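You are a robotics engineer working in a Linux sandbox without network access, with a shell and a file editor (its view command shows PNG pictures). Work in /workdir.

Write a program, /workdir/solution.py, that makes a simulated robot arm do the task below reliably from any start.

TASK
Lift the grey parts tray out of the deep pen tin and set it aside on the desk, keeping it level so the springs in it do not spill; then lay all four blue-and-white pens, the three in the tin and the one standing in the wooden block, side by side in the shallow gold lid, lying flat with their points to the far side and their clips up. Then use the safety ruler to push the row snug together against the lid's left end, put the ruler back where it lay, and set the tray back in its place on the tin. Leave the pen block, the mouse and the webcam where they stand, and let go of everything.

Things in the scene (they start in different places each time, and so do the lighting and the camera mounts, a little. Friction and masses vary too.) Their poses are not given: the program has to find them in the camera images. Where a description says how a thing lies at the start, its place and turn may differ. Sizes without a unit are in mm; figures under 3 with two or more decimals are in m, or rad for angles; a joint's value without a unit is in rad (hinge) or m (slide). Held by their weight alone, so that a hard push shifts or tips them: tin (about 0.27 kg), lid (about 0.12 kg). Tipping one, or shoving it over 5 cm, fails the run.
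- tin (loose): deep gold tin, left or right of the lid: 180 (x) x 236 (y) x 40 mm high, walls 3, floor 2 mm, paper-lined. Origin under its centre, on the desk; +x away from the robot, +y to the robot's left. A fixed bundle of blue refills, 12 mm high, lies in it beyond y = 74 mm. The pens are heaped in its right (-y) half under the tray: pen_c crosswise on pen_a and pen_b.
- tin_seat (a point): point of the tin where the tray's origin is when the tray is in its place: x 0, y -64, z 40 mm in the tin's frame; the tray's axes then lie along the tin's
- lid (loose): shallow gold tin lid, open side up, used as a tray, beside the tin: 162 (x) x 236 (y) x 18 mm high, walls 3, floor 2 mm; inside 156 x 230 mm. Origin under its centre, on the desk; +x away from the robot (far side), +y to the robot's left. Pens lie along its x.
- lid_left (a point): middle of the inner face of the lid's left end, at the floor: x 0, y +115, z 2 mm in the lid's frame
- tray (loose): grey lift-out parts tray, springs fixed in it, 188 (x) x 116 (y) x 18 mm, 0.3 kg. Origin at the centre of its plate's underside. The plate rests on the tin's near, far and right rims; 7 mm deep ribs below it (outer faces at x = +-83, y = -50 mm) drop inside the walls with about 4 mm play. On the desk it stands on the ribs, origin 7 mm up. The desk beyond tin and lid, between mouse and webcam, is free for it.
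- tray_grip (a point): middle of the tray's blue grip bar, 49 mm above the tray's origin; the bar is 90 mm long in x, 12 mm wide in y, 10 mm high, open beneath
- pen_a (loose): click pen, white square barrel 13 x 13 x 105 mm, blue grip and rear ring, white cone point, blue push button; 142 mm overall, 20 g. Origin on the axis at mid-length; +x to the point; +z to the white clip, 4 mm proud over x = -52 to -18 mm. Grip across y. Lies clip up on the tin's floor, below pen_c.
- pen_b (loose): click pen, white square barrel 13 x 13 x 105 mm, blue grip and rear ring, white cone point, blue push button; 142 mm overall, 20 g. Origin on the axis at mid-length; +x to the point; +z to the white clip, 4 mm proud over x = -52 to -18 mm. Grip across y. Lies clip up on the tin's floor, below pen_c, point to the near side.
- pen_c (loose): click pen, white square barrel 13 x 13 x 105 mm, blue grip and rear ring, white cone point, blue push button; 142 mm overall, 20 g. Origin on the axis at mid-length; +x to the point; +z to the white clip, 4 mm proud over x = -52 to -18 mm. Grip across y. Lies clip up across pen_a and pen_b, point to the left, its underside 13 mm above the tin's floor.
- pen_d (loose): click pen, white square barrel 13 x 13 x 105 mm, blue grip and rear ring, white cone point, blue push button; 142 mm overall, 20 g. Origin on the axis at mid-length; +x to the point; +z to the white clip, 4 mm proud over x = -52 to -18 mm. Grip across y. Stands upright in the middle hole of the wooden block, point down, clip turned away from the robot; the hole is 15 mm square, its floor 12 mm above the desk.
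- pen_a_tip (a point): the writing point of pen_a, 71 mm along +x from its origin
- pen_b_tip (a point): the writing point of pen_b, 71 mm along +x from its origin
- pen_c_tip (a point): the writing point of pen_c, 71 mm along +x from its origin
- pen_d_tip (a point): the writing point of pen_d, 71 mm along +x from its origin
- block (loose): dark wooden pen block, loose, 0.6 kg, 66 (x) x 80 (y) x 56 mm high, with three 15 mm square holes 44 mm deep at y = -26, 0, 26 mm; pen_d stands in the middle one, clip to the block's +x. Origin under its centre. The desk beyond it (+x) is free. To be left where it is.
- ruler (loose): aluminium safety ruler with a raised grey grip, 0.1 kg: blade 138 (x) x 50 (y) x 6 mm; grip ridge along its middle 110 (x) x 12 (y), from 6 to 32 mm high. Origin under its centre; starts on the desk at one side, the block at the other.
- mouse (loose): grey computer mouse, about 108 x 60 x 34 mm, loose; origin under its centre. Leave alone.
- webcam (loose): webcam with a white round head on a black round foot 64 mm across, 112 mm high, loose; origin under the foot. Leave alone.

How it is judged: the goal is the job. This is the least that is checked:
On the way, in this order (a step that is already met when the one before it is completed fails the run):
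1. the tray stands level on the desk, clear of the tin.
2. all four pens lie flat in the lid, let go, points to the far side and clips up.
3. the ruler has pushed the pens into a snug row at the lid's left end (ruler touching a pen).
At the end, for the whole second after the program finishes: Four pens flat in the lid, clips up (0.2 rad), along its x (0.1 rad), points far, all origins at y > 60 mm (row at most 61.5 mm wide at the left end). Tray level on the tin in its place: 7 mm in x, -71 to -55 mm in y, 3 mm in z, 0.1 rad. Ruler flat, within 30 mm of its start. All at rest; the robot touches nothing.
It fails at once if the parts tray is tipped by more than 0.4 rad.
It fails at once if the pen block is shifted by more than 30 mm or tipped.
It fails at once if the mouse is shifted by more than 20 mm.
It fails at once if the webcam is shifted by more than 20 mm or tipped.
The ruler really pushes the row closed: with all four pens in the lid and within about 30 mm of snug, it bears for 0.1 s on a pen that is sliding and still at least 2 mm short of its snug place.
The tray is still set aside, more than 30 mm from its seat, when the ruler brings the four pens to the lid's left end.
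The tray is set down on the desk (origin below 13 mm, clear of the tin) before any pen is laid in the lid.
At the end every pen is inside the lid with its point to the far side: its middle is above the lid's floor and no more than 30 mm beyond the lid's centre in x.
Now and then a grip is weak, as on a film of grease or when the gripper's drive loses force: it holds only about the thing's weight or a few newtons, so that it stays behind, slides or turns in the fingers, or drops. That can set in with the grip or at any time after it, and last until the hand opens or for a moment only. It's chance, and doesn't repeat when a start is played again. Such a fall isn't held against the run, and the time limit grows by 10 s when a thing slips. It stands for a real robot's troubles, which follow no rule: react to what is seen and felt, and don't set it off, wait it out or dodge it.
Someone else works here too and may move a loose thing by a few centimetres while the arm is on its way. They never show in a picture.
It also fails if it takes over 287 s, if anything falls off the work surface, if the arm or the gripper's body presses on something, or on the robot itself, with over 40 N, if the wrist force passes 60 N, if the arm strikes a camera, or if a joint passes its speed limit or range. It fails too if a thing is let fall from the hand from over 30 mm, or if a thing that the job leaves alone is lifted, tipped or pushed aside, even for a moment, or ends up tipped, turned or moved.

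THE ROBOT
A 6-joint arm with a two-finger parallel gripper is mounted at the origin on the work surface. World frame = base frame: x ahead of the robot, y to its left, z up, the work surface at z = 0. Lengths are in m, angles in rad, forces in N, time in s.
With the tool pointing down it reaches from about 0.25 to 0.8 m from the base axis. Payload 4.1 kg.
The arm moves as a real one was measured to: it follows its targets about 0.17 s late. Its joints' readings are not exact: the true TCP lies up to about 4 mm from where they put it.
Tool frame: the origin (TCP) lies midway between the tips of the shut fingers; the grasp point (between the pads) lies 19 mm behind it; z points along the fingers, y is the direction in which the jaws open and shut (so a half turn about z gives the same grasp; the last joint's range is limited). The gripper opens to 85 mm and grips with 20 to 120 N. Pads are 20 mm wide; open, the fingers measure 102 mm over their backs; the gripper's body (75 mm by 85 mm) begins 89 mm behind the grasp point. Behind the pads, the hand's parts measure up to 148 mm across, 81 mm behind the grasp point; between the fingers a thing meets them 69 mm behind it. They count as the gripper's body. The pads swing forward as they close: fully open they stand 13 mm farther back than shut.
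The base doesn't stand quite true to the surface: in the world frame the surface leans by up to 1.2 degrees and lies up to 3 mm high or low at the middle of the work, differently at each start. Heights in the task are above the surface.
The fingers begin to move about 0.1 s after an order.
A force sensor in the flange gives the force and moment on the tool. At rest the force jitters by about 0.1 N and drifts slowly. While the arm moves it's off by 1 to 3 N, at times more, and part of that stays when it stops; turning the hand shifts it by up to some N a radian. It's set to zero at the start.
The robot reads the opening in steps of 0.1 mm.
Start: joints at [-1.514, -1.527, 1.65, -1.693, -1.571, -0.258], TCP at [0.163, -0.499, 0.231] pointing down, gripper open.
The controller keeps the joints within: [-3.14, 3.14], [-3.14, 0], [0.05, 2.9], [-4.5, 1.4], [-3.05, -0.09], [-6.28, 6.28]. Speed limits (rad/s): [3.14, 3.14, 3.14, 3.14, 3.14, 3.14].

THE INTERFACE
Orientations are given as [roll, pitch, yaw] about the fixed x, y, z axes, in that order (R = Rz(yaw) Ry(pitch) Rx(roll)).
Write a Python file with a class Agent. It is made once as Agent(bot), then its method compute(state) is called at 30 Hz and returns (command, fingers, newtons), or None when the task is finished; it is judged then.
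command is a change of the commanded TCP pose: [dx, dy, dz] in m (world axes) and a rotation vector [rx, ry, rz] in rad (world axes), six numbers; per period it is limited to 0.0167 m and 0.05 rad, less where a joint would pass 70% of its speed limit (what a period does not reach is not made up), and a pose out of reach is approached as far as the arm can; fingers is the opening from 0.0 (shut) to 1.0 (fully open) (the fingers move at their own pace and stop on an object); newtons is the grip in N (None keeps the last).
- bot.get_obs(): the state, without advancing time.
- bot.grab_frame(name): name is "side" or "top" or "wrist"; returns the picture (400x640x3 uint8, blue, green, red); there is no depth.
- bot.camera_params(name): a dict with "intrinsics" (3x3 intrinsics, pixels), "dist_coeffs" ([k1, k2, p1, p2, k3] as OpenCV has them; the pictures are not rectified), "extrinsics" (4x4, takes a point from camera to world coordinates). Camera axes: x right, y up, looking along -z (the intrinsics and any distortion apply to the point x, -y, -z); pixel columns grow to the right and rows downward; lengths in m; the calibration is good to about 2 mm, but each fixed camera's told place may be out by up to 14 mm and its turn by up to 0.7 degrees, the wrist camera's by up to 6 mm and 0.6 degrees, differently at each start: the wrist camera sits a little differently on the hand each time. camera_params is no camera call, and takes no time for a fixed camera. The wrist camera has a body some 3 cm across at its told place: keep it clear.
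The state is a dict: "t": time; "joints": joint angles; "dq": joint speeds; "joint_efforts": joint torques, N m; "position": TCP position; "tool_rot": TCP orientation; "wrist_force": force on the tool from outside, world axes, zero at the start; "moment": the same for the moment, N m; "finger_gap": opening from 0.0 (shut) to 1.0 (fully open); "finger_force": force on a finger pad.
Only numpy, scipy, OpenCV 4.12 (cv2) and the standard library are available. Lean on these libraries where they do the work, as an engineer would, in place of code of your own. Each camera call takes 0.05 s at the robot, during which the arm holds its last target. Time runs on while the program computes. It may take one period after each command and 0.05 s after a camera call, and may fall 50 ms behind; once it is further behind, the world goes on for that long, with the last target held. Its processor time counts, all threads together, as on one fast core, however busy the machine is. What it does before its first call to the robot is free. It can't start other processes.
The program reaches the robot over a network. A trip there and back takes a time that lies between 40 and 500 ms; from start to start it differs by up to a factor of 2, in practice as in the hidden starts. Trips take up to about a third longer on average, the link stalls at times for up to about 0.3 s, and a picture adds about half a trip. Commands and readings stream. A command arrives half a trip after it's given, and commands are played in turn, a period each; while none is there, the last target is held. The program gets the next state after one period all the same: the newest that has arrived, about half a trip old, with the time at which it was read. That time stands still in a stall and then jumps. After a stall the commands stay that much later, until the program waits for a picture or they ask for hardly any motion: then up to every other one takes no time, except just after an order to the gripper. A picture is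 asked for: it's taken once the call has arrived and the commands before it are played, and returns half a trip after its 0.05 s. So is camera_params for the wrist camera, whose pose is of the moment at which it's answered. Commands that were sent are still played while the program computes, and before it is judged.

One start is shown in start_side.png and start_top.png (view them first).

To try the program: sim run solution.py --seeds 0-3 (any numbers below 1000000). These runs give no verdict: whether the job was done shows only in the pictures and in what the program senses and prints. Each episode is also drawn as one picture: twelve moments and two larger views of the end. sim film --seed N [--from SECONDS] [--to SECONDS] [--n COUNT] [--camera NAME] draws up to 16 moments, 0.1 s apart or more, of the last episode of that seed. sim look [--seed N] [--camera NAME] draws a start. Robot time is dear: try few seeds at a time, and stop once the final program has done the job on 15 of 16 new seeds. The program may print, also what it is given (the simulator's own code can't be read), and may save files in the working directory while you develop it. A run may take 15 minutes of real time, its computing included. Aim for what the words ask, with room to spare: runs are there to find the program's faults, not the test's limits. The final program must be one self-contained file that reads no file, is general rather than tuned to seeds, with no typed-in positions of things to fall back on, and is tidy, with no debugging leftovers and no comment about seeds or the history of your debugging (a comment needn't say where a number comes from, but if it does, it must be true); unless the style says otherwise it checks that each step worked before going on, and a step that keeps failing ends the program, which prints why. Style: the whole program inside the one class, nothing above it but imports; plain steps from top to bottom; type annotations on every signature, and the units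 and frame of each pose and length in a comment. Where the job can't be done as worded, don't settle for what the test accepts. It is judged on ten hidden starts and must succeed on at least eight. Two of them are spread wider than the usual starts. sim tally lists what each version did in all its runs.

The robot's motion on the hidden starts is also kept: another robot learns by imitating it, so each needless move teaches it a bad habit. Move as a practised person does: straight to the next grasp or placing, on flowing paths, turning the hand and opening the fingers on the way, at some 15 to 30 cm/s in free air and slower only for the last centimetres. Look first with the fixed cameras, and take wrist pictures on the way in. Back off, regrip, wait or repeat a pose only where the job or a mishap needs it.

View /workdir/start_side.png

View /workdir/start_top.png

```bash
cd /workdir; ls -la; sim --help; sim run --help; sim look --help; sim film --help; nproc; python3 -V; python3 -c "import matplotlib; print(matplotlib.__version__)"; pip list 2>/dev/null
```

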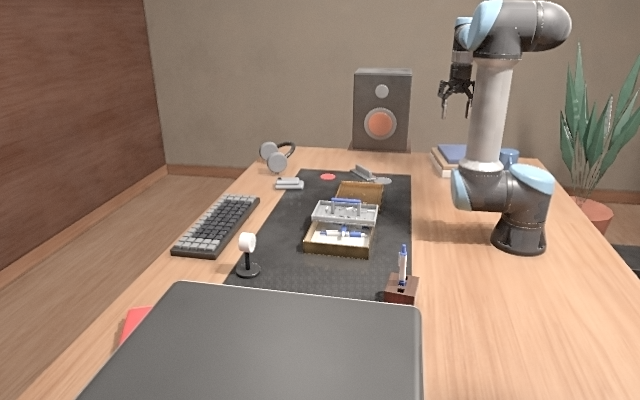

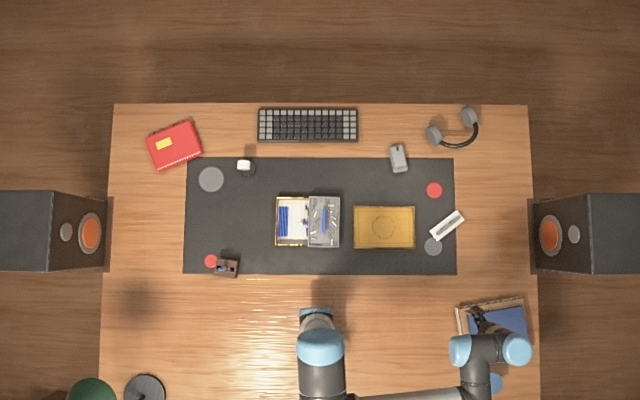

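```text
total 656
drwxr-xr-x  3 agent agent   4096 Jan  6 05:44 .
drwxr-xr-x 23 root  root    4096 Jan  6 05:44 ..
drwxr-xr-x  2 agent agent   4096 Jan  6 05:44 pics
-rw-r--r--  1 agent agent 322444 Jan  1  1970 start_side.png
-rw-r--r--  1 agent agent 332940 Jan  1  1970 start_top.png
usage: sim [-h] {run,look,film,tally} ...

positional arguments:
  {run,look,film,tally}

options:
  -h, --help            show this help message and exit
usage: sim run [-h] [--seeds SEEDS] [--film] program

positional arguments:
  program

options:
  -h, --help     show this help message and exit
  --seeds SEEDS
  --film
usage: sim look [-h] [--seed SEED] [--camera CAMERA]

options:
  -h, --help       show this help message and exit
  --seed SEED
  --camera CAMERA
usage: sim film [-h] [--seed SEED] [--from START] [--to STOP] [--n N]
                [--camera CAMERA]

options:
  -h, --help       show this help message and exit
  --seed SEED
  --from START
  --to STOP
  --n N
  --camera CAMERA
4
Python 3.13.15
Traceback (most recent call last):
  File "<string>", line 1, in <module>
    import matplotlib; print(matplotlib.__version__)
    ^^^^^^^^^^^^^^^^^
ModuleNotFoundError: No module named 'matplotlib'
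```

```bash
cd /workdir; for s in 0 1 2 3 4 5; do sim look --seed $s --camera top; done; sim look --seed 0 --camera wrist; sim look --seed 1; ls pics; sim tally
```

```text
picture: /workdir/pics/look_1.png
picture: /workdir/pics/look_2.png
picture: /workdir/pics/look_3.png
picture: /workdir/pics/look_4.png
picture: /workdir/pics/look_5.png
picture: /workdir/pics/look_6.png
picture: /workdir/pics/look_7.png
picture: /workdir/pics/look_8.png
look_1.png
look_2.png
look_3.png
look_4.png
look_5.png
look_6.png
look_7.png
look_8.png
no runs yet
```

```bash
cd /workdir; python3 -c "
import cv2,numpy as np
ims=[cv2.imread(f'pics/look_{i}.png') for i in range(1,9)]
print([i.shape for i in ims])
c=[cv2.resize(i[110:320,140:500],None,fx=2.5,fy=2.5,interpolation=cv2.INTER_CUBIC) for i in ims[:6]]
cv2.imwrite('m.png',np.vstack([np.hstack(c[i:i+2]) for i in (0,2,4)]))
"
```

View /workdir/m.png

View /workdir/pics/look_7.png

View /workdir/pics/look_8.png

```text
[(400, 640, 3), (400, 640, 3), (400, 640, 3), (400, 640, 3), (400, 640, 3), (400, 640, 3), (400, 640, 3), (400, 640, 3)]
```

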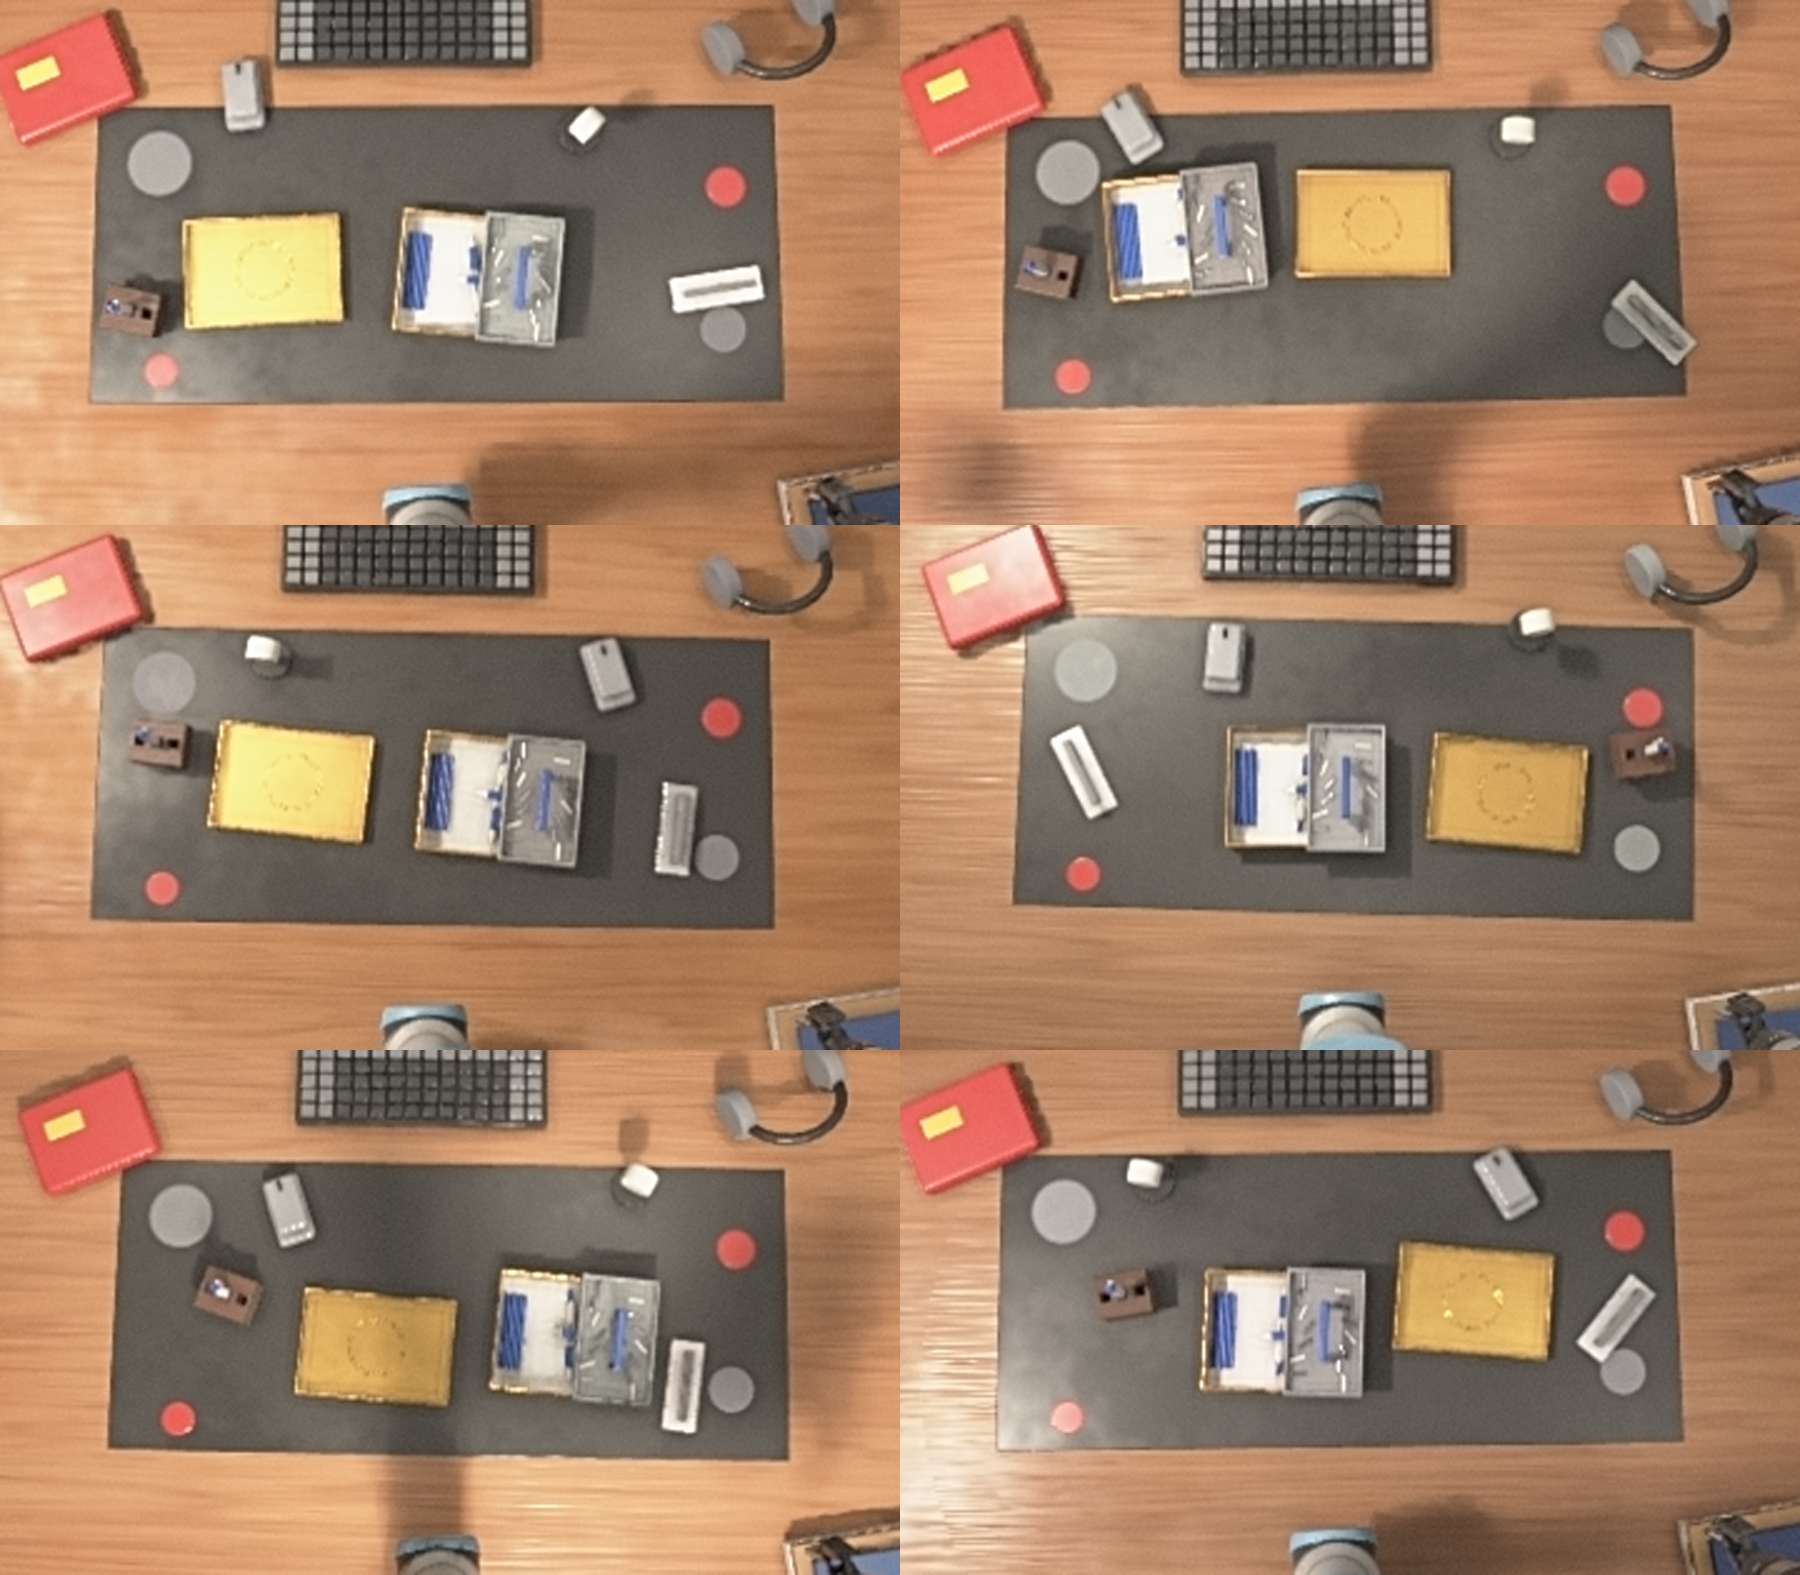

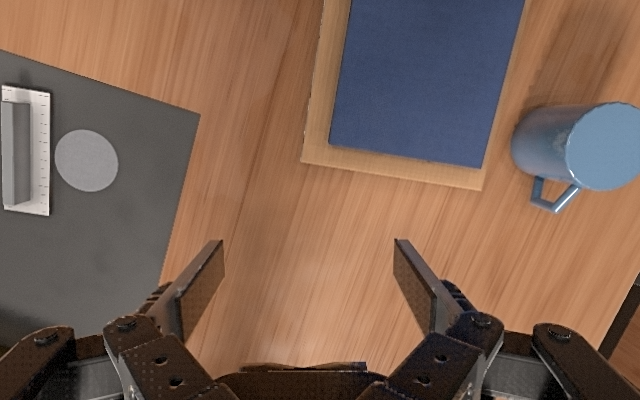

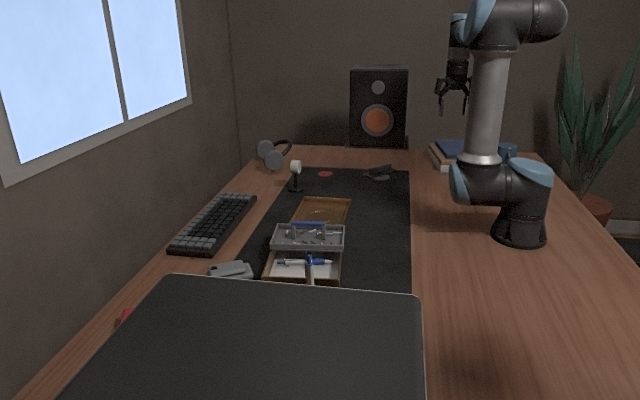

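```bash
cd /workdir; mkdir -p d; cat > probe.py <<'E'
import numpy as np, cv2, time, pickle
from scipy.spatial.transform import Rotation as R
np.set_printoptions(precision=4,suppress=True,linewidth=150)
class Agent:
    def __init__(s,bot):
        s.bot=bot; s.g=s.run(); s.st=None
    def compute(s,st):
        s.st=st
        return next(s.g,None)
    def run(s):
        b=s.bot
        print(s.st)
        for n in ('top','side','wrist'):
            p=b.camera_params(n); print(n,p, b.get_obs()['t'])
        T=np.eye(4);T[:3,:3]=R.from_euler('xyz',s.st['tool_rot']).as_matrix();T[:3,3]=s.st['position']
        print(np.linalg.inv(T)@np.array(p['extrinsics']))
        for n in ('top','wrist'):
            im=b.grab_frame(n); print(b.get_obs()['t'])
        for i in range(20):
            yield [0,0,.004,0,0,0],.5,None
            print(s.st['t'],s.st['position'],s.st['finger_gap'],s.st['wrist_force'])
        for i in range(25):
            yield [0,0,0,0,0,0],.5,None
            print(s.st['t'],s.st['position'],s.st['finger_gap'],s.st['wrist_force'])
E
sim run probe.py --seeds 0
```

```text
seed 0: ran (3.52 s)
  peaks (forces smoothed over 0.04 s; joint_speed as a share of its limit): {'wrist_N': 0.9, 'joint_speed': 0.1}
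  printed:
    {'t': 0.0, 'joints': array([-1.5141, -1.5271,  1.6496, -1.6932, -1.5708, -0.2581]), 'dq': array([ 0.0008,  0.0002, -0.0009, -0.0005, -0.0002, -0.    ]), 'joint_efforts': array([ -0.169 , -24.5589, -22.9885,  -2.5371,  -0.0114,   0.004 ]), 'position': array([ 0.1625, -0.4992,  0.2312]), 'tool_rot': array([-3.1416,  0.0001, -1.256 ]), 'wrist_force': array([0., 0., 0.]), 'moment': array([-0.    , -0.0004,  0.0003]), 'finger_force': 0.0, 'finger_gap': 0.9993676814988289}
    top {'intrinsics': array([[422.7892,   0.    , 318.4114],
           [  0.    , 422.7892, 192.9461],
           [  0.    ,   0.    ,   1.    ]]), 'dist_coeffs': array([-0.0699,  0.    ,  0.    ,  0.    ,  0.    ]), 'extrinsics': array([[-0.013 ,  0.9944, -0.1045,  0.4342],
           [-0.9999, -0.0141, -0.0093, -0.03  ],
           [-0.0107,  0.1043,  0.9945,  1.6266],
           [ 0.    ,  0.    ,  0.    ,  1.    ]])} 0.0
    side {'intrinsics': array([[442.8642,   0.    , 312.5946],
           [  0.    , 442.8642, 198.7994],
           [  0.    ,   0.    ,   1.    ]]), 'dist_coeffs': array([-0.0349,  0.    ,  0.    ,  0.    ,  0.    ]), 'extrinsics': array([[-0.9779,  0.1019, -0.1825,  0.3547],
           [-0.2079, -0.3855,  0.899 ,  1.1731],
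           [ 0.0212,  0.9171,  0.3982,  0.5947],
           [ 0.    ,  0.    ,  0.    ,  1.    ]])} 0.0
    wrist {'intrinsics': array([[363.4685,   0.    , 317.4364],
           [  0.    , 363.4685, 199.9403],
           [  0.    ,   0.    ,   1.    ]]), 'dist_coeffs': array([0.0079, 0.    , 0.    , 0.    , 0.    ]), 'extrinsics': array([[-0.951 ,  0.3011,  0.0699,  0.1767],
           [-0.3091, -0.9276, -0.2099, -0.5642],
           [ 0.0016, -0.2213,  0.9752,  0.4199],
           [ 0.    ,  0.    ,  0.    ,  1.    ]])} 0.075
    [[-0.0005  0.9752  0.2212  0.0662]
     [ 1.      0.0009 -0.0015  0.0067]
     [-0.0016  0.2212 -0.9752 -0.1887]
     [ 0.      0.      0.      1.    ]]
    0.325
    0.575
    0.6083 [ 0.1626 -0.4992  0.2312] 0.9993676814988289 [0.1553 0.0745 0.2564]
    0.6417 [ 0.1625 -0.4992  0.2312] 0.9993676814988289 [-0.1283 -0.0082  0.1783]
    0.675 [ 0.1625 -0.4992  0.2311] 0.9993676814988289 [-0.0175  0.0548  0.1699]
    0.7083 [ 0.1625 -0.4992  0.2312] 0.9993676814988289 [-0.1052 -0.1813 -0.0121]
    0.7417 [ 0.1625 -0.4992  0.2312] 0.9993676814988289 [ 0.0761  0.0464 -0.1896]
    0.775 [ 0.1626 -0.4991  0.2313] 0.9993676814988289 [-0.4405  0.0274 -0.629 ]
    0.8083 [ 0.1625 -0.4991  0.232 ] 0.9993676814988289 [-0.3331 -0.2124 -0.8078]
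    0.8417 [ 0.1625 -0.4991  0.2333] 0.9586768149882904 [-0.1126 -0.2733 -1.0192]
    0.875 [ 0.1625 -0.4991  0.2354] 0.9017096018735361 [-0.1796  0.0658 -1.2861]
    0.9083 [ 0.1625 -0.4991  0.238 ] 0.8431147540983606 [-0.1989 -0.3506 -1.7653]
    0.9417 [ 0.1625 -0.4991  0.2411] 0.784519906323185 [-0.4828 -1.0604 -1.4077]
    0.975 [ 0.1626 -0.4992  0.2444] 0.7259250585480093 [-0.7804  0.035  -1.195 ]
    1.0083 [ 0.1625 -0.4992  0.248 ] 0.6673302107728337 [ 0.3955  0.4219 -1.2508]
    1.0417 [ 0.1626 -0.4993  0.2517] 0.6087353629976581 [-0.1664  0.6308 -0.0359]
    1.075 [ 0.1625 -0.4993  0.2555] 0.5501405152224824 [-0.5053  0.6527 -0.4645]
    1.1083 [ 0.1626 -0.4993  0.2594] 0.5061943793911007 [ 0.0648  0.5109 -1.0607]
    1.1417 [ 0.1626 -0.4993  0.2633] 0.501311475409836 [ 0.0624  0.6195 -0.6354]
    1.175 [ 0.1626 -0.4993  0.2672] 0.49968384074941447 [-0.0106 -0.5269 -0.4048]
    1.2083 [ 0.1626 -0.4993  0.2712] 0.49968384074941447 [ 0.6635  0.9014 -0.82  ]
    1.2417 [ 0.1626 -0.4993  0.2752] 0.49968384074941447 [-0.837   0.5965 -0.5585]
    1.275 [ 0.1626 -0.4993  0.2792] 0.49968384074941447 [-0.5894 -0.0763  0.0629]
    1.3083 [ 0.1626 -0.4994  0.2831] 0.49968384074941447 [-1.6383  0.6353 -0.62  ]
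    1.3417 [ 0.1626 -0.4994  0.2871] 0.49968384074941447 [-0.521  0.287 -1.426]
    1.375 [ 0.1626 -0.4994  0.2911] 0.49968384074941447 [-0.287   1.0419 -1.5888]
    1.4083 [ 0.1626 -0.4994  0.2951] 0.49968384074941447 [-0.1023  1.3822 -1.014 ]
    1.4417 [ 0.1626 -0.4994  0.2991] 0.49968384074941447 [ 0.0403 -0.6199 -0.0056]
    1.475 [ 0.1626 -0.4994  0.3025] 0.49968384074941447 [-0.2987  0.2359  0.5148]
    1.5083 [ 0.1626 -0.4995  0.3052] 0.49968384074941447 [0.4786 0.5654 0.0494]
    1.5417 [ 0.1626 -0.4994  0.3071] 0.49968384074941447 [-0.4746  0.3956  0.2118]
    1.575 [ 0.1626 -0.4994  0.3084] 0.49968384074941447 [-0.5686  0.4367  0.0584]
    1.6083 [ 0.1626 -0.4993  0.3093] 0.49968384074941447 [-0.0619  0.817  -0.0111]
    1.6417 [ 0.1626 -0.4993  0.3099] 0.49968384074941447 [0.4867 0.0578 0.211 ]
    1.675 [ 0.1626 -0.4993  0.3103] 0.49968384074941447 [-0.0861  0.3727 -0.5403]
    1.7083 [ 0.1625 -0.4992  0.3106] 0.49968384074941447 [ 0.0983  0.4378 -0.5087]
    1.7417 [ 0.1625 -0.4992  0.3108] 0.49968384074941447 [ 0.1045  0.4828 -0.4469]
    1.775 [ 0.1625 -0.4992  0.3109] 0.49968384074941447 [ 0.0853  0.8625 -0.6714]
    1.8083 [ 0.1625 -0.4992  0.311 ] 0.49968384074941447 [ 0.2094  0.5214 -0.8865]
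    1.8417 [ 0.1625 -0.4992  0.311 ] 0.49968384074941447 [ 0.0474  0.3534 -0.7919]
    1.875 [ 0.1625 -0.4992  0.3111] 0.49968384074941447 [-0.0067  0.4475 -0.7847]
    1.9083 [ 0.1625 -0.4992  0.3111] 0.49968384074941447 [ 0.2616  0.2796 -0.9333]
    1.9417 [ 0.1625 -0.4992  0.3111] 0.49968384074941447 [ 0.3901  0.5051 -0.9648]
    1.975 [ 0.1626 -0.4992  0.3111] 0.49968384074941447 [ 0.264   0.2123 -0.8847]
    2.0083 [ 0.1625 -0.4992  0.3111] 0.49968384074941447 [ 0.3748  0.4752 -0.7614]
    2.0417 [ 0.1625 -0.4992  0.3111] 0.49968384074941447 [ 0.1925  0.3423 -0.9636]
    2.075 [ 0.1625 -0.4992  0.3111] 0.49968384074941447 [ 0.4602  0.4348 -1.0688]
seed 0 drawn, picture: /workdir/pics/film_1_0.png
1 run
```

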